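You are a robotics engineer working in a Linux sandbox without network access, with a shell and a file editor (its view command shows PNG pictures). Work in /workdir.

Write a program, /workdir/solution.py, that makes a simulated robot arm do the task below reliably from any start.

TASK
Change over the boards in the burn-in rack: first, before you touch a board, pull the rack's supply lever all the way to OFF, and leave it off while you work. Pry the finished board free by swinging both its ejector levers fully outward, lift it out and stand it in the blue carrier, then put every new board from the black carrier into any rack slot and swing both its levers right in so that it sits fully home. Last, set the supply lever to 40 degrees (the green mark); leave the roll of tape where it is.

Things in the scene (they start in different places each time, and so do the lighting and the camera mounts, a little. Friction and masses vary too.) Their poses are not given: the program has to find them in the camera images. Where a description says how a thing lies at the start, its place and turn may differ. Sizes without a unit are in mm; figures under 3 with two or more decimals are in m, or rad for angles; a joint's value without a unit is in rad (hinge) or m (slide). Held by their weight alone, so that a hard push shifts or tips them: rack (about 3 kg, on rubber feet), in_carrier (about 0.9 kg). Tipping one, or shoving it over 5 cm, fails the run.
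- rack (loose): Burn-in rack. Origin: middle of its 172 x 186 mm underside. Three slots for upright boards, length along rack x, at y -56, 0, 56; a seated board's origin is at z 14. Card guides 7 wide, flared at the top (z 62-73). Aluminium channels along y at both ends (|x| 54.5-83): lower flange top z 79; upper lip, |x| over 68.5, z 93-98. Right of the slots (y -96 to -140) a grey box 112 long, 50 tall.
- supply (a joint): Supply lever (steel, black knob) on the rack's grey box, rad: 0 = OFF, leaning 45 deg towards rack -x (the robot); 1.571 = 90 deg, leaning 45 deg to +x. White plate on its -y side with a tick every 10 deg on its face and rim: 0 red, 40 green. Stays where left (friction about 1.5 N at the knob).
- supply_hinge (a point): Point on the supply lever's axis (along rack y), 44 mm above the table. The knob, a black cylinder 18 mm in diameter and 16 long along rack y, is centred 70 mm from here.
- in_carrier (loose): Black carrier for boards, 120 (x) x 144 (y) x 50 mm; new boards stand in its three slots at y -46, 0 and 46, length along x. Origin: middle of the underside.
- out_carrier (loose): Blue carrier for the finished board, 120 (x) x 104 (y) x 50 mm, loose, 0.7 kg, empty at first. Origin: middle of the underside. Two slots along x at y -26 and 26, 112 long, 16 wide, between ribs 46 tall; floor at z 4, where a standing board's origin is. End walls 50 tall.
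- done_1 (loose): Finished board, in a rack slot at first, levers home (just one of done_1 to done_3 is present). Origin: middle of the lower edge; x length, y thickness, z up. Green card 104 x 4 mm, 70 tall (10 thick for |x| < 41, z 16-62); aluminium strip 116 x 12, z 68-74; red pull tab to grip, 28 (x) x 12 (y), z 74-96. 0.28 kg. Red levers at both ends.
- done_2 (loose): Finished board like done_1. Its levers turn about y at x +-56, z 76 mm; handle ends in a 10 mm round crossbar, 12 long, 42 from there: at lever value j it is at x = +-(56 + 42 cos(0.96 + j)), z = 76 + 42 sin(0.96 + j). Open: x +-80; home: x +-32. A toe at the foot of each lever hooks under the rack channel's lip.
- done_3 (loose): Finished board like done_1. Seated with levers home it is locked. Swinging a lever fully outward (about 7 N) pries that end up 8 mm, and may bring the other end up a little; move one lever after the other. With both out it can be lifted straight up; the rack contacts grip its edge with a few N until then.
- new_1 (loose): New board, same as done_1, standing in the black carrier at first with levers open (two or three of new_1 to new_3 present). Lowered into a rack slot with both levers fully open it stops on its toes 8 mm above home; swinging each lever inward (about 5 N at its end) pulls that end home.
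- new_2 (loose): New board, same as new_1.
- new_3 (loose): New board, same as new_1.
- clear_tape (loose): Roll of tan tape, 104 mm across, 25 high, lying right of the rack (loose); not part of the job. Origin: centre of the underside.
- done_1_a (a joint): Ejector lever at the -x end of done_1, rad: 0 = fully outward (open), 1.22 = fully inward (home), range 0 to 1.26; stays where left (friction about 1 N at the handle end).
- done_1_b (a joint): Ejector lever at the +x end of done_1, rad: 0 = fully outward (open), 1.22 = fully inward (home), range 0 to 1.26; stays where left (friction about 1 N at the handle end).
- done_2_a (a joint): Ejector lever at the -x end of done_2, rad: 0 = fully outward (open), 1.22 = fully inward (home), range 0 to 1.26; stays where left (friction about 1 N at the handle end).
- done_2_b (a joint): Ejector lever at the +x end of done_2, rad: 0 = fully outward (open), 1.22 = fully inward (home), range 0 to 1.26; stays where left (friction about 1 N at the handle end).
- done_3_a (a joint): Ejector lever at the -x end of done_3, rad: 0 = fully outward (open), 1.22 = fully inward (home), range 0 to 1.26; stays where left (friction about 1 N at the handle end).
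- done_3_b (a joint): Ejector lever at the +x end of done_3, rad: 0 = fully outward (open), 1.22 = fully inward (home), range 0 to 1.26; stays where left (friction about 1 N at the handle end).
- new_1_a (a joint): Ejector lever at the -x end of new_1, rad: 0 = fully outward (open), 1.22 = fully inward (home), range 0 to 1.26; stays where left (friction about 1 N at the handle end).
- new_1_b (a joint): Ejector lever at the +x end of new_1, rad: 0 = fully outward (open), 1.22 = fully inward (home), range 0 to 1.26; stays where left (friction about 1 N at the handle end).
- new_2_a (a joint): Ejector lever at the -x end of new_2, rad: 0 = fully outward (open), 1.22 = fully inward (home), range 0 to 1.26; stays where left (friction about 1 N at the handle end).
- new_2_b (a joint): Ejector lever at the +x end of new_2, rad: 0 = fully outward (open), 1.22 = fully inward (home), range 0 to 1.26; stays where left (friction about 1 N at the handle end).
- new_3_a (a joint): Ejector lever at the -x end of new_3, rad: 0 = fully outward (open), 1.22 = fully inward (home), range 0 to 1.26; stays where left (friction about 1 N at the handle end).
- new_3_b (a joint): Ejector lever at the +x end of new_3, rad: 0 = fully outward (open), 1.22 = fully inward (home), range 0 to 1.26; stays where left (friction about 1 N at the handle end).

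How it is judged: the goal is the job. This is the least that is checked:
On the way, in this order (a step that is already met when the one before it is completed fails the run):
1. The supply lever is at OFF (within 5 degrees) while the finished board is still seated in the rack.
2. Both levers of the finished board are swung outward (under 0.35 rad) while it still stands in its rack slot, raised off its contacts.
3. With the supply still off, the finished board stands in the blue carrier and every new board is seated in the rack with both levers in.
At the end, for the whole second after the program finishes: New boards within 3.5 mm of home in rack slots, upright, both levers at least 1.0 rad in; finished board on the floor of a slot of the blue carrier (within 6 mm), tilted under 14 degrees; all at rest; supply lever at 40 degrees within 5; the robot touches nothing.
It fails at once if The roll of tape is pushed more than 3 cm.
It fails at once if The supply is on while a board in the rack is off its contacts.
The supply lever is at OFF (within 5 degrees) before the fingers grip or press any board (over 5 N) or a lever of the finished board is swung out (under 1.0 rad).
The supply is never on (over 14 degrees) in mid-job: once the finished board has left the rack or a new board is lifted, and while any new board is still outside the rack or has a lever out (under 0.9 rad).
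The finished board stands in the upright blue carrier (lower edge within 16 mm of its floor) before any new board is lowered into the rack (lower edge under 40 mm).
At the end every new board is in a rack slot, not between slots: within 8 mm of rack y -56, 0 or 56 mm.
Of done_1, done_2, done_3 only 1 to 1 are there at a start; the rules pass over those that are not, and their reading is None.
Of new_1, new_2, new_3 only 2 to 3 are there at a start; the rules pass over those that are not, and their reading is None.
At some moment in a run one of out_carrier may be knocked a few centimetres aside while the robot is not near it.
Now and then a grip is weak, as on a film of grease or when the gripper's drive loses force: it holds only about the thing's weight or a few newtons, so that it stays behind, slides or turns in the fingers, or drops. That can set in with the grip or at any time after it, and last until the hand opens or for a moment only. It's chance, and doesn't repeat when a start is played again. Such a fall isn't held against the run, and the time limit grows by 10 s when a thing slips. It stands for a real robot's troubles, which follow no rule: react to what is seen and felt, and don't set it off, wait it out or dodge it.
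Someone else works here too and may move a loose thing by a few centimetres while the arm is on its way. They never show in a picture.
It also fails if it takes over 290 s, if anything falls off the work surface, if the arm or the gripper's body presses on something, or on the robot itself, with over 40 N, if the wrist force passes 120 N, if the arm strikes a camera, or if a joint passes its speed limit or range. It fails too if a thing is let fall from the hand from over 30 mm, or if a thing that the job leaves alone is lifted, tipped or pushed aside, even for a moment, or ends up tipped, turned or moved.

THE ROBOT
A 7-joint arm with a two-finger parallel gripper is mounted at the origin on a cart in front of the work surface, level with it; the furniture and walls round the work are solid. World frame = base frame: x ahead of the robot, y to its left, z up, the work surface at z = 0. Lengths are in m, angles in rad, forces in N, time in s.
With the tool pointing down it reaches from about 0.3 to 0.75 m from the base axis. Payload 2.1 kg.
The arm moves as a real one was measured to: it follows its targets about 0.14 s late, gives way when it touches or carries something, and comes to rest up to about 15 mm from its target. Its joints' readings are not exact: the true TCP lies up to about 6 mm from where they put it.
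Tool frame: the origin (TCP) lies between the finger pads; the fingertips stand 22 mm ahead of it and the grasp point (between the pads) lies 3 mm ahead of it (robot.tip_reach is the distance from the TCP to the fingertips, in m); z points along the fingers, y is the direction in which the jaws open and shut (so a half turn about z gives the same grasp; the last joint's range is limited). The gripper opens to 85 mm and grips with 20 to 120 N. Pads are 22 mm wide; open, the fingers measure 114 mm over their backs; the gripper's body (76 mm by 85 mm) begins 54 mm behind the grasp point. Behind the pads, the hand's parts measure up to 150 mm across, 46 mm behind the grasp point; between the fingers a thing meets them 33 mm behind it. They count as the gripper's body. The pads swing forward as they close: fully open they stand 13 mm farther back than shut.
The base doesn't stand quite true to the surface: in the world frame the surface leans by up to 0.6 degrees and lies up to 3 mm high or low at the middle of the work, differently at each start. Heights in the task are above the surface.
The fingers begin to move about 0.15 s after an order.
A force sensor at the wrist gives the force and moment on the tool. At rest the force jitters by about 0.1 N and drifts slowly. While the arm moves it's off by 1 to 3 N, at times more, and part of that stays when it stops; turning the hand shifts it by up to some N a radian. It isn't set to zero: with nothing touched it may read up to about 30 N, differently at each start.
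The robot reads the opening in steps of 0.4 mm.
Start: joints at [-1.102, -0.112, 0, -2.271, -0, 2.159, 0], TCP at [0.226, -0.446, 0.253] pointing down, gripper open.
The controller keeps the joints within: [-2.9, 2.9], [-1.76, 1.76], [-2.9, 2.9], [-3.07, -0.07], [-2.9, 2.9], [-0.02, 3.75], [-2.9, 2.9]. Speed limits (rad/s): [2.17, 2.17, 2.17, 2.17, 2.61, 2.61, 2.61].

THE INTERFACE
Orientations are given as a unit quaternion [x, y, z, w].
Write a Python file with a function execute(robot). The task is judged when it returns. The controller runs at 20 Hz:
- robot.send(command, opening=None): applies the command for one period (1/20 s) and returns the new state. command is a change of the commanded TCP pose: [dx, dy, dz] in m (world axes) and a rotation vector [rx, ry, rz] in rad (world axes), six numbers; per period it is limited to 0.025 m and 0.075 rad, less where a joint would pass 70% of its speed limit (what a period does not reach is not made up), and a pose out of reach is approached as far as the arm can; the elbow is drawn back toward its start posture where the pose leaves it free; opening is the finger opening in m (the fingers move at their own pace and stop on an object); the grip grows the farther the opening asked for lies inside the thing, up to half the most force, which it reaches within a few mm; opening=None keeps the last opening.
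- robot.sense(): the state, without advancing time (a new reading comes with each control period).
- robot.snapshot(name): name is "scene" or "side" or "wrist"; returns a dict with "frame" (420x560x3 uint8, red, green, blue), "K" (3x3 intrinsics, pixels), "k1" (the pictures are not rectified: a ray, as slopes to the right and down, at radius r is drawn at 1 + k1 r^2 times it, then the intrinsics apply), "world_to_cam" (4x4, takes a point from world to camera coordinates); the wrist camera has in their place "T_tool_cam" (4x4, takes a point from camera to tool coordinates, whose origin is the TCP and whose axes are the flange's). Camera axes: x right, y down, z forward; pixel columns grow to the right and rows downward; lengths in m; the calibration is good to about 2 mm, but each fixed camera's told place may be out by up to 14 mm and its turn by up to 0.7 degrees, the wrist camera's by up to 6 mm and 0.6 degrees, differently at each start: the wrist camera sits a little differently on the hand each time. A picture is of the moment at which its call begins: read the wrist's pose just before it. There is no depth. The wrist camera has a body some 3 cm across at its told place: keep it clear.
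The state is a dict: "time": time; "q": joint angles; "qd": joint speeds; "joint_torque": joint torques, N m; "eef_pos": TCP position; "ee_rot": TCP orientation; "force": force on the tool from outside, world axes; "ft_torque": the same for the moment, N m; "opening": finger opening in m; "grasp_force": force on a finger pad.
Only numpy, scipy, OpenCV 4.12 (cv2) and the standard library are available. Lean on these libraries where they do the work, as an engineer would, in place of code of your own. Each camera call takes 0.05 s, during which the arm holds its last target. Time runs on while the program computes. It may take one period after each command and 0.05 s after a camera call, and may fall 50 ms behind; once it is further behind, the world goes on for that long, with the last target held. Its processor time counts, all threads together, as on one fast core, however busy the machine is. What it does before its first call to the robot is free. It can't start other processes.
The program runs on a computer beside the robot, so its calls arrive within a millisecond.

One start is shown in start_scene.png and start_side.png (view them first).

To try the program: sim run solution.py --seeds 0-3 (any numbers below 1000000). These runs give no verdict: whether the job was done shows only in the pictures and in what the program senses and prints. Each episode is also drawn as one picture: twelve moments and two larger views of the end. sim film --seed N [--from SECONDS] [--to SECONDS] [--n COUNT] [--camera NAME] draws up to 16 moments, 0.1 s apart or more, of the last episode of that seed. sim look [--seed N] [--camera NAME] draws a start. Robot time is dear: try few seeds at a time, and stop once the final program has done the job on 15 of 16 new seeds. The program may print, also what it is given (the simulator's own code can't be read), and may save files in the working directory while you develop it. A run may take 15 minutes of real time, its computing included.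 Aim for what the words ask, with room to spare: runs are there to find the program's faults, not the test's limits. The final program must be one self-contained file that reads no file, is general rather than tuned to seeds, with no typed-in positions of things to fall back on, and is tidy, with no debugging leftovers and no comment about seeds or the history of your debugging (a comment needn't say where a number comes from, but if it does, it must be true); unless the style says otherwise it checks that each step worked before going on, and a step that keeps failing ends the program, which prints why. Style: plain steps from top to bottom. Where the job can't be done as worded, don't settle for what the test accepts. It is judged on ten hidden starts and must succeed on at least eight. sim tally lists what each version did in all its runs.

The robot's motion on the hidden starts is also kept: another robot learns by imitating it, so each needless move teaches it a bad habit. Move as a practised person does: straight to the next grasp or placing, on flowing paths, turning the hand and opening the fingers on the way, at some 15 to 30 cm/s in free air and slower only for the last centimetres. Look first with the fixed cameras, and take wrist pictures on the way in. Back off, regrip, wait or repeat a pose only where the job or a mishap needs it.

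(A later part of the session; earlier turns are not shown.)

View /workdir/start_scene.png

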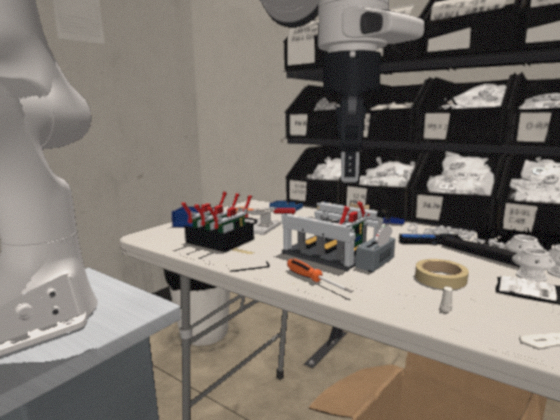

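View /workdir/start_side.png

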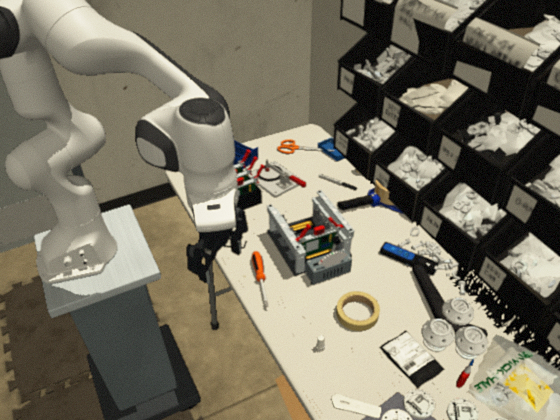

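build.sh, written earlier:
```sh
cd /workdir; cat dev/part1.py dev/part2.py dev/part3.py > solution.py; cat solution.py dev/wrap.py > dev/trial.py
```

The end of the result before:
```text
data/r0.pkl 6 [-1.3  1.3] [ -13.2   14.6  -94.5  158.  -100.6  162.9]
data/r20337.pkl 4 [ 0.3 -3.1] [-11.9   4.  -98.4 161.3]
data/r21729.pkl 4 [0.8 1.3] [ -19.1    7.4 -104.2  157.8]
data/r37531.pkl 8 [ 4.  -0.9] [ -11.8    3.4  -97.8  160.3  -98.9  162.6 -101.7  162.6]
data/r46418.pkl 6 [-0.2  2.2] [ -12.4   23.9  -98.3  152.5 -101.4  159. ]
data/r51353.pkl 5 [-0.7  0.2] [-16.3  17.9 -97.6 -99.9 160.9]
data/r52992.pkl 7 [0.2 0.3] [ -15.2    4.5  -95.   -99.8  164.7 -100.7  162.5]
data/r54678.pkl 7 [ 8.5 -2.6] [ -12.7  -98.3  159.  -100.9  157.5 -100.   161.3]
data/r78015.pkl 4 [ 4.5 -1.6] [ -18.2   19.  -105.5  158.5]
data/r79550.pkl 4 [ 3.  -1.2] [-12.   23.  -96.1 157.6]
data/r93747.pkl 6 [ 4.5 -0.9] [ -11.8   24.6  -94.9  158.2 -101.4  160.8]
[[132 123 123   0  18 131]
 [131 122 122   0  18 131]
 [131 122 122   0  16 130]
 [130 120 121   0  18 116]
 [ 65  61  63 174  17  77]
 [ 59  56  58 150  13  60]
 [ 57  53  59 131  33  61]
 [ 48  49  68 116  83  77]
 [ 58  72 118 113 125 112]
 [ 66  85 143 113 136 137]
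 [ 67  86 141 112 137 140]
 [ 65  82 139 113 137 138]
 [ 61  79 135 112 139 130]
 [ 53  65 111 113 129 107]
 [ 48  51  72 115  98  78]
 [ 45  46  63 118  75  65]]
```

```bash
cd /workdir; python3 - <<'E'
def sub(fn,pairs):
    s=open(fn).read()
    for a,b in pairs:
        assert a in s,(fn,a)
        s=s.replace(a,b)
    open(fn,'w').write(s)
def cut(fn,a,b,new):
    s=open(fn).read();i=s.index(a);j=s.index(b,i);open(fn,'w').write(s[:i]+new+s[j:])
sub('dev/part1.py',[("(-1, 0, 1)),","(-1, 0, 0.55)),"),
("""for low, high in ranges)
""","""for low, high in ranges)
            if name == "blue":    # shaded faces next to lit ones may look just dark
                lit = cv2.morphologyEx(mask, cv2.MORPH_OPEN, np.ones((3, 3)))
                mask |= cv2.dilate(lit, np.ones((11, 11))) & cv2.inRange(self.hsv, (0, 0, 30), (180, 255, 75))
"""),
("    parts = []\n    for s in SIDES:\n        parts += [grid((-10, 11)","    parts = [grid((0, 15), (-40, 40), (68, 95))]\n    for s in SIDES:\n        parts += [grid((-10, 11)"),
("PAD_HALF_WIDTH = 11.5","PAD_HALF_WIDTH = 11")])
cut('dev/part2.py',"    def press(","    def halt(",'''    def press(self, *poses, speed, limit, slack, touch):
        """Push along a path with at most the force `limit`, and with at most `touch` in its last `slack` mm.

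        True if the hand gets that far."""
        direction = poses[-1][:3] - poses[-2][:3]
        direction /= np.linalg.norm(direction)
        self.tare()
        self.start(*poses, speed=speed)
        for _ in range(int((self.moves[-1][1] + 0.6) / PERIOD)):
            self.step()
            to_go, resistance = (self.goal - self.pose())[:3] @ direction / MM, -self.force() @ direction
            if resistance > (touch if to_go < slack else limit) or np.linalg.norm(self.force()) > 25:
                break
            if not self.moves and to_go < slack / 2:
                break
        self.halt()
        return to_go < slack

''')
sub('dev/part2.py',[("    def tare(self):",'''    def velocity(self):
        return jacobians(self.state["q"], self.state["eef_pos"])[0][:3] @ self.state["qd"]

    def tare(self):''')])
p='dev/part3.py'
sub(p,[("""        view = View(self.robot.snapshot("wrist"), self.hand_to_camera @ np.linalg.inv(self.arm.hand()))
        view.pose = self.arm.pose()
""","""        pose = self.arm.pose()
        pose[:3] -= BLUR_LAG * self.arm.velocity()
        view = View(self.robot.snapshot("wrist"), self.hand_to_camera @ np.linalg.inv(matrix(pose)))
        view.pose = pose
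"""),("TRIES = 3\n","BLUR_LAG = 0.003    # motion blur trails behind the moment of a picture\nTRIES = 3\n"),
("""    cell.blue, cell.black = (np.r_[pose[:2], 0, 0, 0, 0] for pose in (blue, black))
""","""    turned, quality = best(views[0].fit(lambda x: placed(x, BLUE_CARRIER), np.r_[blue[:5], yaw],
                                        [15 * MM, 15 * MM, 0, 0, 0, 0.4], (6, 4, 3, 2))
                           for yaw in np.radians((-45, 0, 45, 90)))
    cell.blue = with_heading(turned, 0.0) if quality > 0.5 else np.r_[blue[:5], 0]
    cell.black = np.r_[black[:2], 0, 0, 0, 0]
"""),
("def calibrate_wrist","""def with_heading(pose, yaw):
    \"\"\"The pose, or the same one turned by half a turn, whichever heads nearer to yaw.\"\"\"
    return np.r_[pose[:5], pose[5] - np.pi * np.round((pose[5] - yaw) / np.pi)]


def calibrate_wrist""")])
cut(p,"def see_blue_carrier","def find_board",'''def see_blue_carrier(cell, view, span, height):
    """Update the blue carrier's pose, known to `span` sideways and to `height` up.  False if it is not seen."""
    def fit(start):
        return view.fit(lambda x: placed(x, BLUE_CARRIER), cell.levelled(start),
                        [8 * MM, 8 * MM, height, 0.003, 0.003, 0.1], (14, 8, 4, 3))

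    pose, quality = fit(cell.blue)
    if quality < 0.8:
        guess, _ = view.search(BLUE_MARKS, cell.blue, span, np.radians(np.arange(0, 180, 7.5)), 3 * MM)
        pose, quality = best([(pose, quality), fit(guess), fit(guess + [0, 0, 0, 0, 0, np.pi / 2]),
                              fit(np.r_[guess[:5], cell.blue[5]])])
    if quality < 0.55:
        return False
    cell.blue = cell.levelled(with_heading(pose, 0.3 * cell.blue[5]))
    return True


def see_board(view, pose, value, least=0.6):
    """The state of a board standing near a pose with its levers near a value, or None."""
    state, quality = view.fit(board_model, np.r_[pose[:6], value, value],
                              [4 * MM, 4 * MM, 3 * MM, 0.006, 0.004, 0.05, 0.06, 0.06])
    return state if quality > least else None


''')
sub(p,[("cell.levelled(guess), 0) if score > 0.45","cell.levelled(guess), 0, 0.4) if score > 0.5"),("[see_board(view, pose, 0) for pose","[see_board(view, pose, 0, 0.4) for pose"),("[0][2])) > 0.3]","[0][2])) > 0.45]")])
cut(p,"def see_held_board","# ---------------------------------------------------------------- pushing",'''def see_held_board(cell, in_slot=False):
    """Update how the board sits in the fingers.  Returns the picture, with the board hidden in it.

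    A turn of the board looks much like a turn of its near lever, so the lever
    is measured only while the board is still in its slot and cannot turn."""
    view = cell.wrist_view()
    pitch, lever = (0.002, 0.03) if in_slot else (0.06, 0)

    def model(x):
        return placed(view.pose, board_model(x))

    def fit(start):
        return view.fit(model, start, [4 * MM, 0.5 * MM, 8 * MM, 0, pitch, 0.003, lever, 0], (12, 6, 3, 3))

    state, quality = fit(cell.held)
    if quality < 0.75:
        starts = [np.r_[shifted([0, 0, 0, 0, turn, 0], z=-GRIP_Z - slide), cell.held[6:]]
                  for slide in (0, 8, 16) for turn in ([0] if in_slot else [-0.2, 0, 0.2])]
        state, quality = best([(state, quality + 0.05)] + [fit(start) for start in starts])
    if quality < 0.55:
        raise Dropped
    cell.held = state
    view.hide(model(state))
    return view


''')
cut(p,"def push_supply","# ---------------------------------------------------------------- carrying",'''def push_supply(cell, start, end):
    """Push the supply knob along its arc from one angle to another."""
    arm, side, path = cell.arm, np.sign(start - end), []
    for angle in np.linspace(start, end, 8):
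        x, z = knob_point(angle)
        depth = 8.5 + side * x / 12    # reach lower where the lever leans towards the fingers
        path.append((x + side * (9 + PAD_HALF_WIDTH), KNOB_Y, z - depth))
    hop(arm, cell.rack, path[0][0] + 6 * side, *path[0][1:])
    arm.press(*[shifted(cell.rack, *spot) for spot in path], speed=0.11, limit=12,
              slack=5 if end < 0 else 1.2, touch=5)


def crossbar_push(side, value, outward):
    """(x, z) in the rack's frame of the fingertips when they touch the crossbar of a board's lever."""
    x, _ = lever_point(side, value)
    z = np.interp(value, (0.6, LEVER_HOME), (124, 119.5 if outward else 122))
    return x + side * (5 + PAD_HALF_WIDTH) * (-1 if outward else 1), z


def swing_lever(cell, slot, side, start, end):
    """Push a lever of the board in a slot from one value to another; True if the fingers get there."""
    path = [crossbar_push(side, value, end < start) for value in np.linspace(start, end, 4)]
    return cell.arm.press(*[shifted(cell.rack, x, slot, z) for x, z in path], speed=SLOW, limit=15, slack=5, touch=6.5)


''')
sub(p,[("""    for remaining in (rise - 10, 35):
        if not arm.run(within=remaining, limit=18):
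            raise Failure("the board is stuck in its slot")
        see_held_board(cell)
""","""    for remaining in (rise - 10, 35):
        if not arm.run(within=remaining, limit=18):
            raise Failure("the board is stuck in its slot")
        see_held_board(cell, in_slot=remaining > 35)
"""),("((-1, 1.29), (1, 1.25))","((-1, 1.27), (1, 1.27))"),("min(board[6:]) > 1.12","min(board[6:]) > 1.1"),
("arm.go(shifted(arm.goal, 3, 0, 65), within=25)","arm.go(shifted(arm.goal, 3, 0, 65), within=20)"),
("""        angle = see_supply(cell, cell.wrist_view())
        if abs(angle - SUPPLY_SETTING) < np.radians(2.5):""","""        view = cell.wrist_view()
        see_rack(cell, view)
        angle = see_supply(cell, view)
        if abs(angle - SUPPLY_SETTING) < np.radians(2.5):""")])
cut(p,"def stand_in_blue_carrier","def take_new_board",'''def stand_in_blue_carrier(cell):
    """Carry the held board to the blue carrier's slot that is farther from the black one, and let go."""
    arm = cell.arm
    for _ in range(TRIES):
        arm.go(hand_for(cell, shifted(cell.blue, z=CARRY_Z)), within=70)
        if see_blue_carrier(cell, see_held_board(cell), 0.11, 4 * MM):
            break
        search_carriers(cell)
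    else:
        raise Failure("the wrist camera does not find the blue carrier")

    y = max(BLUE_SLOTS, key=lambda y: np.linalg.norm((shifted(cell.blue, y=y) - cell.black)[:2]))
    arm.go(hand_for(cell, shifted(cell.blue, y=y, z=CARRY_Z)), within=25)
    for _ in range(2 * TRIES):
        arm.go(hand_for(cell, shifted(cell.blue, y=y, z=68)), within=14)
        before = cell.blue
        if not see_blue_carrier(cell, see_held_board(cell), 0.05, 1 * MM):
            arm.go(hand_for(cell, shifted(cell.blue, y=y, z=CARRY_Z)), within=10)
            see_blue_carrier(cell, see_held_board(cell), 0.11, 4 * MM)
            continue
        if np.linalg.norm((cell.blue - before)[:2]) > 6 * MM:
            continue    # the carrier has been moved: follow it and look again
        arm.go(hand_for(cell, shifted(cell.blue, y=y, z=60)), within=6)
        above_floor = lower(cell, shifted(cell.blue, y=y, z=CARRIER_FLOOR_Z), 5)
        see_blue_carrier(cell, see_held_board(cell), 0.04, 1 * MM)
        if above_floor < 6 and abs(held_in(cell, cell.blue)[1] - y) < 7:
            break
        arm.go(shifted(arm.goal, z=64 - above_floor), speed=MEDIUM, within=10)
    else:
        raise Failure("the finished board does not go into the blue carrier")

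    let_go(cell)
    arm.go(shifted(cell.blue, y=y, z=190), within=70)
    _, score = cell.wrist_view().search(board_marks(0), shifted(cell.blue, y=y, z=CARRIER_FLOOR_Z), 0.02, cell.blue[5:])
    if score < 0.5:
        raise Failure("the finished board does not stand in the blue carrier")


''')
sub(p,[("    return (np.linalg.inv(matrix(place)) @ arm.hand() @ matrix(cell.held))[2, 3] / MM\n","    return held_in(cell, place)[2]\n"),
("def grip(",'''def held_in(cell, frame):
    """Where the held board's origin is in a frame, in mm."""
    return (np.linalg.inv(matrix(frame)) @ cell.arm.hand() @ matrix(cell.held))[:3, 3] / MM


def grip(''')])
E
sh dev/build.sh; sim run dev/trial.py --seeds 5,9,11,12 | grep -v -E 'printed|drawn'
```

```text
seed 5: ran (25.0 s)
  peaks (forces smoothed over 0.04 s; joint_speed as a share of its limit): {'wrist_N': 17.74, 'joint_speed': 0.4}; upsets: ['out_carrier knocked at 23.6 s']
    Stopped: the new board does not go into its slot
    key 41229
    weak []
    held [(22.6, -71, 4), (23.2, -69, 10)]
    locked [] supply [0.1] calls ['grip', 'lowe', 'grip', 'lowe', 'lowe', 'lowe']
seed 9: ran (49.0 s)
  peaks (forces smoothed over 0.04 s; joint_speed as a share of its limit): {'wrist_N': 13.71, 'joint_speed': 0.57}; upsets: ['out_carrier was moved 22 mm at 15.8 s', 'out_carrier knocked at 47.5 s']
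    key 93747
    weak []
    held []
    locked [(1.12, 1.19), (1.2, 1.17)] supply [40.4] calls ['grip', 'lowe', 'grip', 'lowe', 'grip', 'lowe']
seed 11: ran (59.4 s)
  peaks (forces smoothed over 0.04 s; joint_speed as a share of its limit): {'wrist_N': 16.8, 'joint_speed': 0.43}; upsets: ['out_carrier knocked at 31.2 s']
    key 54678
    weak []
    held []
    locked [(1.22, 1.17), (1.23, 1.15), (1.23, 1.14)] supply [40.7] calls ['grip', 'lowe', 'grip', 'lowe', 'grip', 'lowe', 'grip', 'lowe']
seed 12: ran (60.55 s)
  peaks (forces smoothed over 0.04 s; joint_speed as a share of its limit): {'wrist_N': 12.53, 'joint_speed': 0.63}; upsets: ['out_carrier knocked at 11.6 s']
    key 10878
    weak [(36.0, 30)]
    held [(14.8, -76, -1)]
    locked [(1.14, 1.2), (1.22, 1.18), (1.22, 1.14)] supply [39.7] calls ['grip', 'lowe', 'grip', 'lowe', 'grip', 'lowe', 'grip', 'lowe']
4 run
```

```bash
cd /workdir; tail -32 data/r41229.txt | cut -c1-140; python3 dev/show.py 41229 p 21.5 23.5 v | awk 'NR%2==0'; grep -E 'see_rack|see_board<lock|see_board<stand_in_rack|<< swing' data/r54678.txt | cut -c1-140;  python3 dev/show.py 93747 p 24.5 31 v | awk 'NR%2==0'; python3 dev/show.py 41229 $(grep held data/r41229.txt | tail -6 | head -6 | sed 's/.*#\([0-9]*\).*/\1/')
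```

View /workdir/pics/b.png

```text
 14.20 #21 v11 fit<see_held_board q=0.87 [  0.36   0.21 -72.66] [ 0.   -0.81 -0.01] [-0.02  0.  ]
 14.20 #22 v11 fit<see_blue_carrier q=0.97 [444.44 172.67  -0.02] [ 0.39  0.05 77.5 ] []
 14.40 >> lower
 15.40 << lower -0.4155179822771943 F [-0.88 -0.32  4.46] err [0. 0. 0.]
 15.40 #23 v12 fit<see_held_board q=0.85 [  0.65   0.21 -72.64] [ 0.   -0.99 -0.  ] [-0.02  0.  ]
 15.40 #24 v12 fit<see_blue_carrier q=0.84 [444.51 172.81   0.85] [ 0.39  0.09 77.43] []
 15.40 >> let_go
 15.65 << let_go  F [-0.38  0.16  2.02] err [-0.3   0.26 -0.24]
 16.15    v13 search stand_in_blue_carrier<execute s=0.84 [416.66 175.96   5.03] [ 0.    0.   77.43] []
 17.65    v14 search find_board<see_new_boards s=1.00 [ 440. -105.    4.] [ 0.  0. -6.] []
 17.65 #25 v14 see_board<find_board q=0.65 [ 441.68 -106.36    1.4 ] [-0.03  0.41 -4.48] [0.01 0.02]
 17.65 #26 v14 see_board<see_new_boards q=0.90 [445.86 -60.75   0.95] [-0.09  0.39 -4.49] [ 0.02 -0.01]
 17.65 #27 v14 see_board<see_new_boards q=0.91 [449.1  -13.8   -0.03] [ 0.15  0.39 -4.56] [-0.   -0.01]
 18.30 #28 v15 see_board<take_new_board q=0.91 [ 442.98 -105.73   -1.17] [ 0.12  0.41 -4.42] [-0.03  0.02]
 18.30 >> grip
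 19.40 << grip True F [-0.27  1.94  4.  ] err [-0.63 -0.08 -0.24]
 19.40 >> lift
 19.70 #29 v16 fit<see_held_board q=0.86 [ -1.03   0.11 -70.73] [ 0.    0.08 -0.01] [-0.01  0.  ]
 20.20 #30 v17 fit<see_held_board q=0.88 [  0.36   0.13 -70.86] [ 0.   -0.76 -0.02] [-0.01  0.  ]
 20.20 << lift True F [-0.11  0.28 -2.04] err [ 1.06 -0.49 30.01]
 21.50 #31 v18 fit<see_held_board q=0.82 [  0.65   0.14 -71.1 ] [ 0.   -0.9  -0.04] [-0.01  0.  ]
 21.50 #32 v18 fit<see_rack q=0.89 [ 550.86 -304.13   -2.57] [-0.    0.39 -2.82] []
 21.75 >> lower
 22.15 << lower 44.086969432469296 F [ 2.23  1.48 15.49] err [0. 0. 0.]
 22.55 #33 v19 fit<see_held_board q=0.89 [ -6.29   0.15 -70.71] [ 0.    3.6  -0.06] [-0.01  0.  ]
 22.55 #34 v19 fit<see_rack q=0.83 [ 550.9  -304.05   -3.11] [ 0.    0.43 -2.8 ] []
 22.55 >> lower
 22.90 << lower 50.54759839235234 F [-0.94  1.2   9.58] err [0. 0. 0.]
 23.25 #35 v20 fit<see_held_board q=0.87 [-16.5    0.14 -68.89] [ 0.   10.44 -0.07] [-0.01  0.  ]
 23.25 #36 v20 fit<see_rack q=0.80 [ 550.83 -303.96   -3.71] [ 0.01  0.42 -2.83] []
 23.25 >> lower
 23.70 << lower 46.3885138574185 F [-1.15  0.49 15.87] err [0. 0. 0.]
21.60 [  0.7  54.6 185. ] [-0.2  0.7 -2.4] [ 0.3  0.1 -2.1] 60.4 10.8
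21.70 [  0.8  55.5 175.6] [-0.3 -0.  -1.2] [ 0.6  0.  -2.1] 60.4 10.8
21.80 [ -0.5  56.3 167. ] [ 0.9 -0.7  1.8] [ 0.   0.5 -0.8] 60.4 10.8
21.90 [  0.6  55.4 162.1] [-0.2  0.3  1. ] [0.3 0.5 0.3] 60.4 10.8
22.00 [  0.3  55.6 154. ] [0.1 0.1 0.2] [ 0.2 -0.3  0.9] 60.4 10.8
22.10 [ -0.   56.  141.5] [ 0.4 -0.3 -0.7] [1.1 0.9 7.3] 63.1 10.8
22.20 [  3.4  56.2 137.5] [-1.  -0.3  1. ] [ 2.2  1.2 15.8] 63.4 10.8
22.30 [  2.4  55.9 140.2] [-0.2 -0.1  1.9] [0.4 0.5 1.4] 60.9 10.8
22.40 [  3.1  55.7 149.3] [-1.3  0.1  1.7] [ 0.3  0.5 -1.1] 60.9 10.8
22.50 [  2.1  56.  162.7] [-0.9 -0.3  0.4] [-0.2  0.  -0.3] 60.9 10.8
22.65 [  0.2  56.5 177.5] [ 0.4 -0.8 -2.4] [-0.5  0.3  1.2] 61.0 10.8
22.75 [  2.7  55.2 174.8] [-1.7  0.5 -7.4] [1.1 0.2 3.6] 61.1 10.8
22.85 [ -0.3  56.  155. ] [ 1.9 -0.2 -4.7] [-0.2  0.3  1.2] 61.0 10.8
22.95 [  2.6  55.4 140.4] [-4.2  0.5  3.8] [-0.9  1.8 15.2] 64.7 10.8
23.05 [  2.7  55.3 143.8] [-4.   0.6  4.1] [ 0.9  0.2 -0.2] 62.3 10.8
23.15 [ -2.   55.9 157.3] [ 1.6 -0.  -0.4] [-1.3  0.3 -2.7] 62.4 10.8
23.25 [ -1.   55.8 175. ] [ 1.8  0.  -7. ] [-1.3  0.1  1.6] 62.4 10.8
23.40 [  0.4  58.  180.6] [ 1.8 -2.2 -8.4] [0.9 0.  2.6] 62.4 10.8
23.50 [  5.   57.9 170.2] [ -2.   -2.  -11.5] [2.6 0.8 2.8] 62.4 10.8
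  1.50 #1 v2 fit<see_rack q=0.80 [ 520.91 -282.34   -2.24] [ 0.34 -0.09 -5.33] []
  5.40 #12 v6 fit<see_rack q=0.68 [ 519.45 -282.13   -0.2 ] [ 0.26  0.19 -5.44] []
  7.35 << swing_lever True F [ 2.08 -0.29 11.1 ] err [0. 0. 0.]
  9.30 << swing_lever True F [-3.42  0.18 -0.5 ] err [0. 0. 0.]
 21.20 #32 v18 fit<see_rack q=0.87 [ 520.72 -282.86   -3.57] [ 0.08 -0.02 -5.55] []
 22.80 #33 v19 see_board<stand_in_rack q=0.95 [ 526.59 -227.35   17.75] [ 0.08 -0.09 -5.67] [ 0. -0.]
 25.50 << swing_lever True F [-6.75  0.42 -1.72] err [0. 0. 0.]
 28.35 << swing_lever True F [ 4.89 -0.46 -2.7 ] err [0. 0. 0.]
 28.85 #34 v20 see_board<lock_in q=0.92 [ 525.47 -227.39    7.76] [ 0.14 -0.03 -5.72] [1.22 1.17]
 28.85 #35 v20 fit<see_rack q=0.83 [ 521.5  -283.55   -1.98] [-0.07 -0.04 -5.76] []
 33.80 #42 v25 fit<see_rack q=0.95 [ 521.46 -282.91   -3.71] [ 0.09 -0.12 -5.75] []
 35.40 #43 v26 see_board<stand_in_rack q=0.95 [ 521.95 -283.2    17.76] [ 0.04 -0.18 -5.74] [ 0.02 -0.  ]
 38.10 << swing_lever True F [-7.19  1.06 -1.64] err [0. 0. 0.]
 40.95 << swing_lever True F [ 3.47 -0.32 -0.19] err [0. 0. 0.]
 41.45 #44 v27 see_board<lock_in q=0.92 [ 519.76 -282.12    7.93] [ 0.04 -0.13 -5.69] [1.23 1.15]
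 41.45 #45 v27 fit<see_rack q=0.92 [ 521.33 -283.46   -2.06] [-0.01 -0.07 -5.75] []
 46.95 #51 v32 fit<see_rack q=0.98 [ 521.28 -283.4    -2.7 ] [-0.22 -0.18 -5.8 ] []
 48.50 #52 v33 see_board<stand_in_rack q=0.95 [ 516.3  -338.88   18.12] [-0.19 -0.21 -5.81] [0. 0.]
 51.25 << swing_lever True F [-8.68  0.89 -1.16] err [0. 0. 0.]
 54.10 << swing_lever True F [ 5.15 -0.5  -2.42] err [0. 0. 0.]
 54.60 #53 v34 see_board<lock_in q=0.91 [ 514.12 -337.55    8.57] [-0.33 -0.19 -5.69] [1.23 1.14]
 54.60 #54 v34 fit<see_rack q=0.99 [ 521.16 -283.71   -1.42] [-0.22 -0.13 -5.79] []
 58.05 #55 v35 fit<see_rack q=0.96 [ 520.82 -282.82   -2.32] [-0.04 -0.13 -5.83] []
24.55 [-0.4 56.  96.5] [ 0.1 -0.1  0.2] [-0.   0.  -0.6] 60.2 10.8
24.65 [-0.3 56.2 94.8] [-0.  -0.2 -1.6] [-0.1 -0.  -0. ] 60.2 10.8
24.75 [-0.3 56.  92.6] [ 0.  -0.1 -1. ] [-1.3  0.8  4.5] 61.6 10.8
24.85 [ 0.1 55.9 92.7] [-0.  0. -0.] [-0.8  0.2  4.4] 60.8 10.8
24.95 [ 0.3 56.  92.8] [-0.3 -0.1 -0.1] [-0.7 -0.2  2.5] 60.5 10.8
25.10 [ 1.1 56.5 93.3] [-1.1 -0.6  0.5] [-0.5  0.1  2. ] 0.0 31.2
25.20 [ 1.  56.1 98.9] [-1.  -0.2  0.8] [-0.1  0.6  0.7] 0.0 32.0
25.30 [  1.7  55.4 112.7] [-1.7  0.5 -1.5] [-0.  -0.3  1.5] 0.0 32.0
25.40 [  0.4  56.3 127.2] [-0.4 -0.4 -1.7] [-0.5 -0.2  2.5] 0.0 32.0
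25.50 [ -1.1  56.6 139.3] [ 0.2 -0.6 -0.4] [0.2 0.4 3.3] 0.0 32.0
25.60 [ -6.5  55.4 148.1] [0.5 0.6 0.1] [ 0.4 -0.1  3. ] 0.0 26.0
25.70 [-17.5  54.9 152.3] [ 0.6  1.1 -0.5] [ 1.5 -0.8  2.9] 0.0 11.2
25.80 [-32.9  56.  153.6] [ 0.1  0.  -1.6] [ 0.1 -0.1  2.1] 0.0 0.0
25.90 [-51.3  56.  153. ] [-0.4  0.  -1. ] [0.1 0.4 2. ] 0.0 0.0
26.00 [-70.3  55.8 152.4] [-0.3  0.2 -0.4] [-0.3  0.3  2.1] 0.0 0.0
26.10 [-85.8  56.2 153.3] [-0.7 -0.2 -1.3] [-0.5 -0.1  2.2] 0.0 0.0
26.20 [-96.6  57.  153.4] [-0.6 -1.  -1.7] [-0.8  0.1  2.5] 0.0 0.0
26.30 [-102.1   56.6  148.5] [-0.1 -0.6 -0.6] [-0.6  0.1  3.2] 0.0 0.0
26.40 [-105.    56.5  139.2] [ 1.9 -0.5 -0.2] [-0.6  0.   2. ] 0.0 0.0
26.50 [-103.8   56.2  131.1] [ 0.7 -0.2 -1.5] [-0.1  0.   2.3] 0.0 0.0
26.60 [-103.    56.3  124.5] [ 0.  -0.3  0. ] [ 0.1 -0.  -0.4] 0.0 0.0
26.70 [-102.3   55.8  121.2] [0.1 0.2 2.8] [-0.1 -0.2 -0.8] 0.0 0.0
26.80 [-98.8  55.4 123. ] [-0.4  0.6  1. ] [-0.7 -0.3 -0.7] 0.0 0.0
26.90 [-94.1  55.8 125.7] [-0.1  0.2 -1.7] [-0.3  0.2  0.4] 0.3 0.0
27.00 [-89.4  56.  125.3] [ 2.5  0.  -1.2] [-4.2  0.1  4.2] 3.3 0.0
27.10 [-82.5  55.1 127. ] [ 4.1  0.9 -3. ] [-5.2 -0.3  4.9] 2.0 0.0
27.20 [-70.2  55.9 126.8] [ 0.7  0.1 -3.2] [-2.1 -0.7  3.2] 1.0 0.0
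27.30 [-61.5  56.8 121.9] [ 0.3 -0.8  1.3] [-1.4  0.7  2.2] 1.3 0.0
27.40 [-57.1  55.6 119.5] [2.9 0.4 3.1] [-4.6  0.3  1.6] 2.9 0.0
27.50 [-55.7  55.9 119. ] [6.3 0.1 3.3] [-8.1 -0.6 -1. ] 3.9 0.0
27.60 [-54.3  56.3 117.6] [ 7.3 -0.3  4.5] [-10.   -0.8  -2.1] 4.1 0.0
27.70 [-52.8  56.7 116.9] [ 6.5 -0.7  5.1] [-9.7 -0.3 -3.2] 3.5 0.0
27.80 [-51.3  56.9 117.7] [ 5.  -0.9  4.3] [-9.  -0.2 -3. ] 3.3 -0.0
27.90 [-52.   57.  117.6] [ 0.7 -0.1  1.5] [-5.7 -0.  -2.4] 0.9 -0.0
28.00 [-50.6  57.2 122.9] [-0.7 -0.3  2.7] [-0.2 -0.4 -1.5] 0.0 0.0
28.10 [-50.2  58.1 134.8] [-1.1 -1.2  1.4] [ 0.   0.  -0.6] 0.0 0.0
28.20 [-50.   57.5 146.5] [-0.6 -0.6 -0.4] [-0.9  0.1  0.4] 0.0 0.0
28.30 [-45.5  57.1 153.2] [-0.6 -0.2 -1.9] [-0.8 -0.   0.5] 0.0 0.0
28.40 [-35.5  57.4 155.2] [-0.5 -0.5 -3.2] [-1.   0.2  0.4] 0.0 0.0
28.50 [-20.2  56.9 153.9] [-0.1 -0.2 -1.9] [-1.   0.1  0.4] 0.0 0.0
28.60 [  0.2  55.9 151.9] [-0.1  0.7  0.1] [-0.6 -0.3 -0.9] 0.0 0.0
28.70 [ 23.5  55.7 151.3] [-0.2  0.8  0.7] [-0.1 -0.3 -0.2] 0.0 0.0
28.80 [ 46.8  56.1 151.3] [-0.   0.3  0.7] [0.3 0.  0.3] 0.0 0.0
28.90 [ 67.4  56.2 151. ] [ 0.6 -0.   1. ] [-0.6 -0.4 -0.4] 0.0 0.0
29.00 [ 84.1  55.9 150.5] [0.7 0.2 1.5] [ 0.4 -0.4 -0. ] 0.0 0.0
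29.10 [ 95.6  56.  150. ] [0.5 0.1 1.8] [ 0.9 -0.   0.5] 0.0 0.0
29.20 [101.3  56.1 146.5] [ 0.5 -0.1  1.3] [ 1.  -0.1  0.9] 0.0 0.0
29.30 [102.1  56.3 139.1] [ 1.  -0.3 -0.1] [-0.  -0.2  0.1] 0.0 0.0
29.40 [103.4  56.  131.7] [-0.3  0.  -2.1] [ 0.3 -0.1  0.2] 0.0 0.0
29.50 [103.3  56.1 124.9] [-0.2 -0.1 -0.3] [ 0.   0.1 -0.3] 0.0 0.0
29.60 [102.   56.5 121.5] [ 0.2 -0.5  2.5] [-0.2 -0.3 -0.4] 0.0 0.0
29.70 [100.   56.8 122.8] [-0.7 -0.8  1.2] [ 0.2  0.1 -0.3] 0.0 0.0
29.80 [ 95.5  56.1 125.1] [-1.3 -0.1 -1.1] [1.  0.3 1.1] 0.7 0.0
29.90 [ 89.9  55.1 126.3] [-2.9  0.9 -2.2] [ 2.8 -0.1  2.7] 1.9 0.0
30.00 [ 83.1  55.7 127.9] [-4.6  0.3 -3.9] [4.4 0.4 4.4] 1.7 0.0
30.10 [ 71.5  56.7 126. ] [-2.  -0.7 -2.4] [2.4 1.  2.8] 1.0 0.0
30.20 [ 61.4  55.9 123.4] [-0.2  0.1 -0.2] [1.4 0.2 2. ] 1.1 0.0
30.30 [ 57.3  55.6 122.6] [-3.   0.4  0. ] [ 5.9 -0.1 -2. ] 2.2 0.0
30.40 [ 53.9  56.4 120.3] [-4.5 -0.4  2. ] [ 7.3 -0.5 -2.8] 2.5 0.0
30.50 [ 50.5  56.2 120.1] [-3.6 -0.2  2. ] [ 5.6  0.3 -1.6] 1.8 -0.0
30.60 [ 48.3  56.  121.6] [-2.   0.   0.4] [ 5.  -0.1 -2.8] 3.3 -0.0
30.70 [ 48.   56.1 121.4] [-0.   0.   0.1] [ 6.8 -0.1 -4.1] 3.4 -0.0
30.80 [ 48.8  55.8 124.2] [-0.7  0.4  0.4] [ 1.   0.1 -1.5] 0.0 0.0
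30.90 [ 49.2  55.5 133. ] [-0.7  0.6  0.2] [-0.  -0.  -0.7] 0.0 0.0
31.00 [ 49.6  55.2 146.5] [-0.5  1.   0.2] [ 0.4 -0.  -0.4] 0.0 0.0
```

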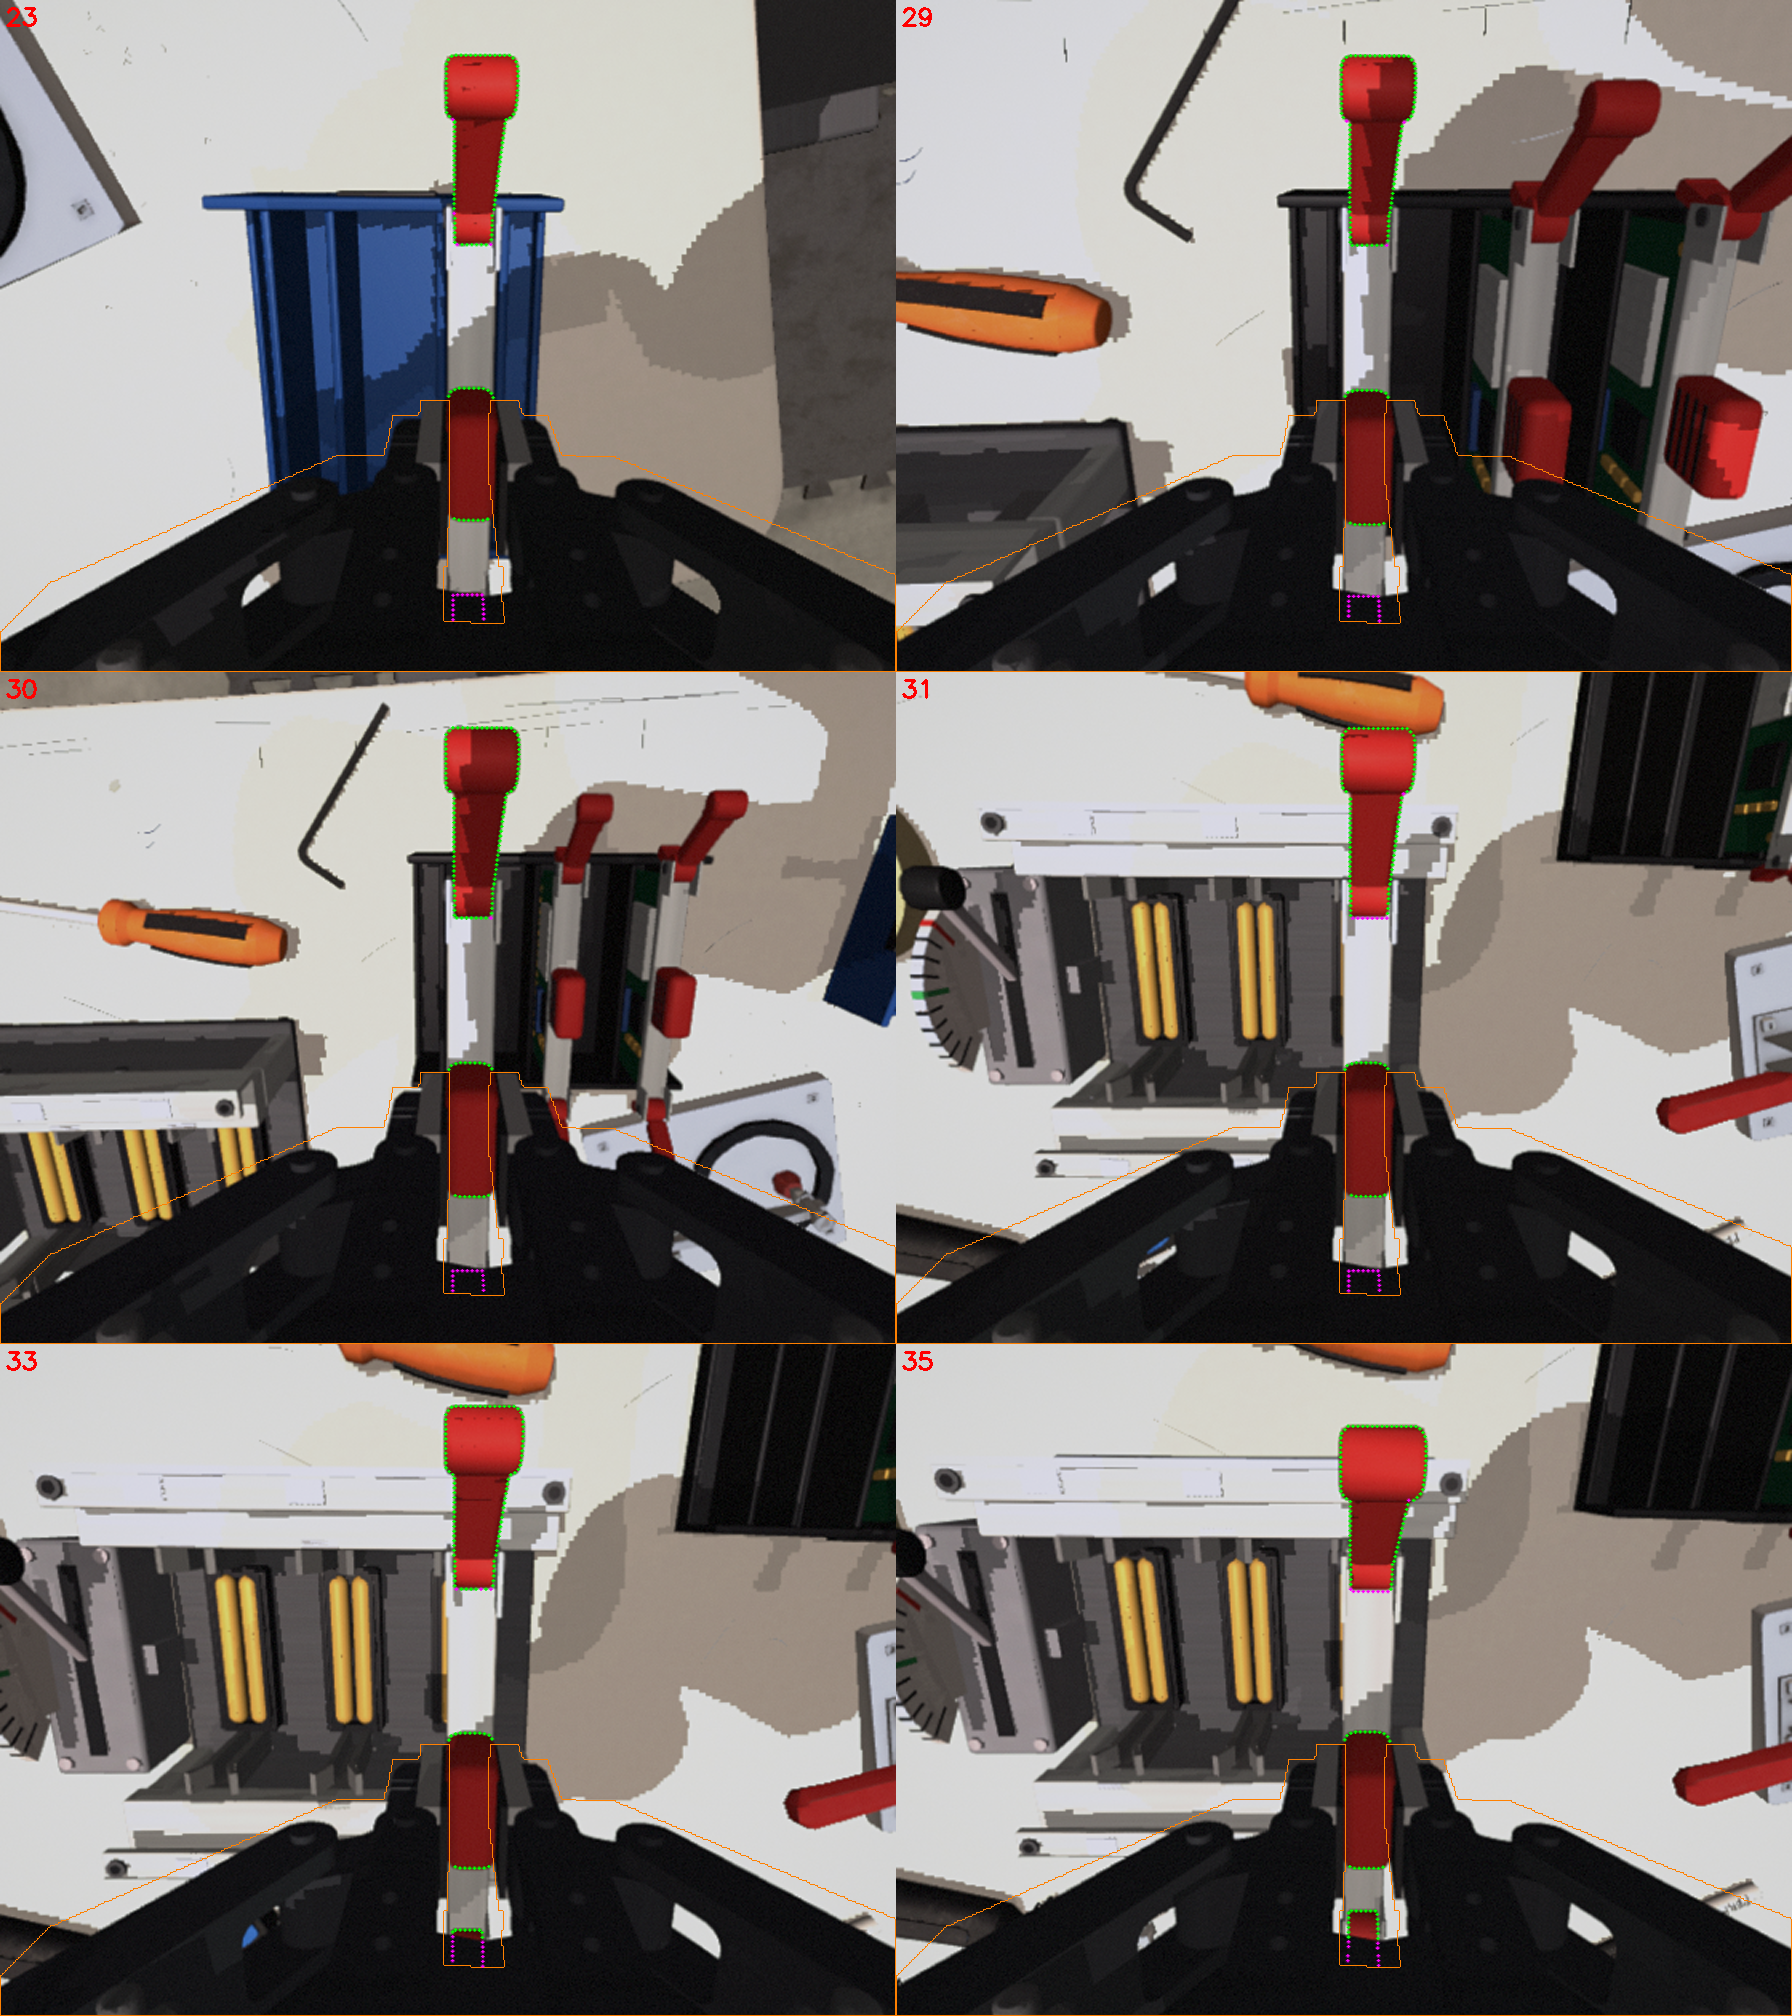

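```bash
cd /workdir; python3 - <<'E'
import pickle,numpy as np
np.set_printoptions(precision=2,suppress=True)
L=pickle.load(open('data/r41229.pkl','rb'));S=[s[0] for s in L['steps'] if 21.8<s[0]['time']<23.1]
for s in S:print(round(s['time'],2),s['force']-S[0]['force'],s['ft_torque']-S[0]['ft_torque'])
E
cat > dev/ed.py <<'E'
def sub(fn,pairs):
    s=open(fn).read()
    for a,b in pairs:
        assert a in s,(fn,a)
        s=s.replace(a,b)
    open(fn,'w').write(s)
def cut(fn,a,b,new):
    s=open(fn).read();i=s.index(a);j=s.index(b,i) if b else len(s);open(fn,'w').write(s[:i]+new+s[j:])
E
```

```text
21.85 [0. 0. 0.] [0. 0. 0.]
21.9 [ 0.07 -0.04  1.16] [-0.05 -0.08 -0.01]
21.95 [ 0.34 -0.89  1.14] [-0.08 -0.09 -0.01]
22.0 [-0.45 -0.58  1.24] [-0.02 -0.01 -0.  ]
22.05 [-0.35 -0.07  1.21] [ 0.01 -0.   -0.01]
22.1 [ 2.14  0.84 13.89] [ 0.27  0.05 -0.04]
22.15 [ 1.78  1.18 17.69] [ 0.38  0.64 -0.09]
22.2 [ 2.38 -0.01 14.52] [-0.01  0.28  0.01]
22.25 [-0.64 -0.25  5.54] [-0.16  0.54  0.03]
22.3 [ 0.89  0.18 -2.15] [-0.01 -0.5  -0.03]
22.35 [-0.14 -0.34 -1.09] [-0.14 -0.07 -0.  ]
22.4 [ 0.14  0.31 -0.52] [-0.02 -0.1  -0.  ]
22.45 [-0.39 -0.23 -0.37] [-0.06 -0.06  0.  ]
22.5 [-0.53 -0.66  0.38] [-0.03 -0.05  0.01]
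22.55 [-0.24 -1.02  0.72] [-0.05 -0.05 -0.01]
22.65 [-1.19  0.94  1.78] [ 0.22  0.25 -0.02]
22.7 [-0.2   0.52  3.69] [ 0.06  0.08 -0.02]
22.75 [ 2.03 -0.98  3.58] [-0.18 -0.28 -0.05]
22.8 [ 0.76 -0.25  2.41] [-0.06 -0.22 -0.05]
22.85 [-1.66  0.04  0.13] [ 0.01  0.18 -0.05]
22.9 [-0.73  1.56 19.14] [ 0.31  0.36 -0.11]
22.95 [-1.26  1.32 11.47] [ 0.25  0.95 -0.1 ]
23.0 [ 0.85 -0.08  2.17] [-0.09  0.04 -0.09]
23.05 [ 0.49 -0.34 -2.57] [-0.11 -0.01 -0.08]
```

```bash
cd /workdir; PYTHONPATH=dev python3 - <<'E'
from ed import *
sub('dev/part1.py',[("grid((0, 15), (-40, 40), (68, 95))","grid((-4.5, 15), (-40, 40), (68, 95))")])
sub('dev/part2.py',[('self.forces = [self.state["force"]] * 4','self.wrenches = [np.r_[self.state["force"], self.state["ft_torque"]]] * 4'),
("np.mean(self.forces, 0), self","np.mean(self.wrenches, 0), self"),
("""        return np.mean(self.forces[-2:], 0) - self.zero
""","""        return (np.mean(self.wrenches[-2:], 0) - self.zero)[:3]

    def moment(self):
        return (np.mean(self.wrenches[-2:], 0) - self.zero)[3:]
"""),
('self.forces = self.forces[1:] + [self.state["force"]]','self.wrenches = self.wrenches[1:] + [np.r_[self.state["force"], self.state["ft_torque"]]]'),
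("        while self.moves and (not within or np.linalg.norm((self.goal - self.planned())[:3]) > within * MM):","        while self.moves and np.linalg.norm((self.goal - self.planned()) * [1, 1, 1, 0.1, 0.1, 0.1]) >= within * MM:")])
p='dev/part3.py'
cut(p,"def see_held_board","# ---------------------------------------------------------------- pushing",'''def see_held_board(cell, in_slot=False):
    """Update how the board sits in the fingers.  Returns the picture, with the board hidden in it.

    A turn of the board looks much like a turn of its near lever.  So the lever is measured
    only while the board is in its slot and cannot turn, and later only a clear turn is believed."""
    view = cell.wrist_view()

    def model(x):
        return placed(view.pose, board_model(x))

    def fit(start, turn):
        return view.fit(model, start, [4 * MM, 0.5 * MM, 8 * MM, 0, turn, 0.003, 0.03 * in_slot, 0], (12, 6, 3, 3))

    turn = 0 if in_slot else 0.08
    state, quality = fit(cell.held, turn)
    if quality < 0.75:
        starts = [np.r_[shifted([0, 0, 0, 0, cell.held[4] + k * turn, 0], z=-GRIP_Z - slide), cell.held[6:]]
                  for slide in (0, 8, 16) for k in ([0] if in_slot else [-2.5, 0, 2.5])]
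        state, quality = best([(state, quality + 0.05)] + [fit(start, turn) for start in starts])
    if quality < 0.55:
        raise Dropped
    if 0 < abs(state[4] - cell.held[4]) < np.radians(1.6):
        state, _ = fit(np.r_[state[:4], cell.held[4:]], 0)
    cell.held = state
    view.hide(model(state))
    return view


''')
sub(p,[("""    z = np.interp(value, (0.6, LEVER_HOME), (124, 119.5 if outward else 122))
""","""    z = np.interp(value, (0.6, LEVER_HOME), (124.5, 120))
"""),("speed=SLOW, limit=15, slack=5, touch=6.5)","speed=SLOW, limit=15, slack=5, touch=8)"),("((-1, 1.27), (1, 1.27))","((-1, 1.29), (1, 1.33))"),
("lower(cell, cell.levelled(board), 5)","lower(cell, cell.levelled(board), 45, 5)"),("lower(cell, shifted(cell.blue, y=y, z=CARRIER_FLOOR_Z), 5)","lower(cell, shifted(cell.blue, y=y, z=CARRIER_FLOOR_Z), 38, 5)")])
cut(p,"def lower(","def let_go",'''def lower(cell, place, entered, limit):
    """Lower the held board into a slot: gently until it is `entered` mm above its place, and again at the end.

    Returns how many mm above the place it stops."""
    arm = cell.arm
    arm.tare()
    for height, speed, within, most in ((entered, 0.07, 6, 4.5), (8, 0.16, 6, 9), (-2.5, 0.04, 0, limit)):
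        if height < held_in(cell, place)[2]:
            arm.start(hand_for(cell, shifted(place, z=height)), speed=speed)
            if not arm.run(within, most):
                break
    arm.halt()
    return held_in(cell, place)[2]


''')
cut(p,"def stand_in_rack","def lock_in",'''def stand_in_rack(cell, slot):
    """Carry the held board to a rack slot, lower it onto its toes and let go."""
    arm, nudge = cell.arm, 0.0
    arm.go(hand_for(cell, shifted(cell.rack, 0, slot, CARRY_Z)), within=28)
    arm.go(hand_for(cell, shifted(cell.rack, 0, slot, 108)), within=14)
    for _ in range(TRIES + 1):
        see_rack(cell, see_held_board(cell))
        arm.go(hand_for(cell, shifted(cell.rack, nudge, slot, 86)), speed=MEDIUM, within=5)
        above_toes = lower(cell, shifted(cell.rack, nudge, slot, ON_TOES_Z), 42, 9)
        if above_toes < 3:
            break
        # The moment tells which end of the card has caught on its guide.
        nudge += 1.2 * np.sign(arm.moment() @ matrix(cell.rack)[:3, 1])
        arm.go(shifted(arm.goal, z=100 - ON_TOES_Z - above_toes), speed=MEDIUM)
    else:
        raise Failure("the new board does not go into its slot")
    let_go(cell)


''')
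sub('dev/wrap.py',[("_say('<<',name,","_say('<<',name,'M',_arm[0].moment(),")])
E
sh dev/build.sh; sim run dev/trial.py --seeds 5,13-19 | grep -v -E 'printed|drawn'
```

```text
seed 5: ran (61.52 s, 0.07 s of it while the program computed)
  peaks (forces smoothed over 0.04 s; joint_speed as a share of its limit): {'wrist_N': 12.54, 'joint_speed': 0.49}; upsets: ['out_carrier knocked at 23.6 s']
    key 41229
    weak []
    held []
    locked [(1.21, 1.22), (1.22, 1.21), (1.23, 1.2)] supply [40.0] calls ['grip', 'lowe', 'grip', 'lowe', 'grip', 'lowe', 'grip', 'lowe']
seed 13: ran (61.66 s, 0.11 s of it while the program computed)
  peaks (forces smoothed over 0.04 s; joint_speed as a share of its limit): {'wrist_N': 11.44, 'joint_speed': 0.51}; upsets: ['out_carrier was moved 32 mm at 13.2 s', 'out_carrier knocked at 58.7 s']
    key 87166
    weak []
    held []
    locked [(1.23, 1.23), (1.23, 1.23), (1.23, 1.22)] supply [39.8] calls ['grip', 'lowe', 'grip', 'lowe', 'grip', 'lowe', 'grip', 'lowe']
seed 14: ran (47.42 s, 0.07 s of it while the program computed)
  peaks (forces smoothed over 0.04 s; joint_speed as a share of its limit): {'wrist_N': 11.21, 'joint_speed': 0.46}; upsets: ['out_carrier knocked at 22.3 s']
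    key 59877
    weak []
    held []
    locked [(1.22, 1.22), (1.22, 1.21)] supply [40.1] calls ['grip', 'lowe', 'grip', 'lowe', 'grip', 'lowe']
seed 15: ran (53.98 s, 0.08 s of it while the program computed)
  peaks (forces smoothed over 0.04 s; joint_speed as a share of its limit): {'wrist_N': 21.84, 'joint_speed': 0.66}; upsets: ['out_carrier knocked at 32.7 s']
    key 92598
    weak []
    held [(11.7, -78, 4), (11.7, -78, 4), (12.0, -78, 3), (12.0, -78, 4), (17.8, -73, 1), (18.6, -73, 1), (21.2, -73, 2)]
    locked [(1.21, 1.2), (1.21, 1.2)] supply [41.2] calls ['grip', 'lowe', 'grip', 'lowe', 'grip', 'lowe', 'grip', 'lowe']
seed 16: ran (60.75 s)
  peaks (forces smoothed over 0.04 s; joint_speed as a share of its limit): {'wrist_N': 11.86, 'joint_speed': 0.42}; upsets: ['out_carrier was moved 20 mm at 13.0 s']
    key 39393
    weak []
    held []
    locked [(1.23, 1.23), (1.24, 1.21), (1.24, 1.2)] supply [40.3] calls ['grip', 'lowe', 'grip', 'lowe', 'grip', 'lowe', 'grip', 'lowe']
seed 17: ran (48.75 s, 0.05 s of it while the program computed)
  peaks (forces smoothed over 0.04 s; joint_speed as a share of its limit): {'wrist_N': 13.19, 'joint_speed': 0.59}; upsets: ['out_carrier knocked at 22.3 s']
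    key 10556
    weak [(34.2, 33)]
    held [(35.9, -78, 0), (35.9, -78, 0)]
    locked [(1.23, 1.22), (1.24, 1.21)] supply [40.8] calls ['grip', 'lowe', 'grip', 'lowe', 'grip', 'lowe']
seed 18: ran (48.5 s)
  peaks (forces smoothed over 0.04 s; joint_speed as a share of its limit): {'wrist_N': 16.6, 'joint_speed': 0.47}; upsets: ['out_carrier was moved 35 mm at 14.2 s', 'out_carrier knocked at 23.1 s']
    key 93634
    weak []
    held []
    locked [(1.23, 1.23), (1.24, 1.21)] supply [40.7] calls ['grip', 'lowe', 'grip', 'lowe', 'grip', 'lowe']
seed 19: ran (60.5 s)
  peaks (forces smoothed over 0.04 s; joint_speed as a share of its limit): {'wrist_N': 13.72, 'joint_speed': 0.57}; upsets: ['out_carrier knocked at 9.0 s']
    key 19127
    weak []
    held [(19.4, -70, 0), (19.9, -70, 0), (19.9, -70, 0), (21.1, -70, 0), (21.1, -70, 0), (32.0, -70, 0), (32.5, -70, 0), (32.5, -70, 0), (34.1, -70, 0)]
    locked [(1.21, 1.21), (1.21, 1.21), (1.22, 1.21)] supply [40.0] calls ['grip', 'lowe', 'grip', 'lowe', 'grip', 'lowe', 'grip', 'lowe']
8 run
```

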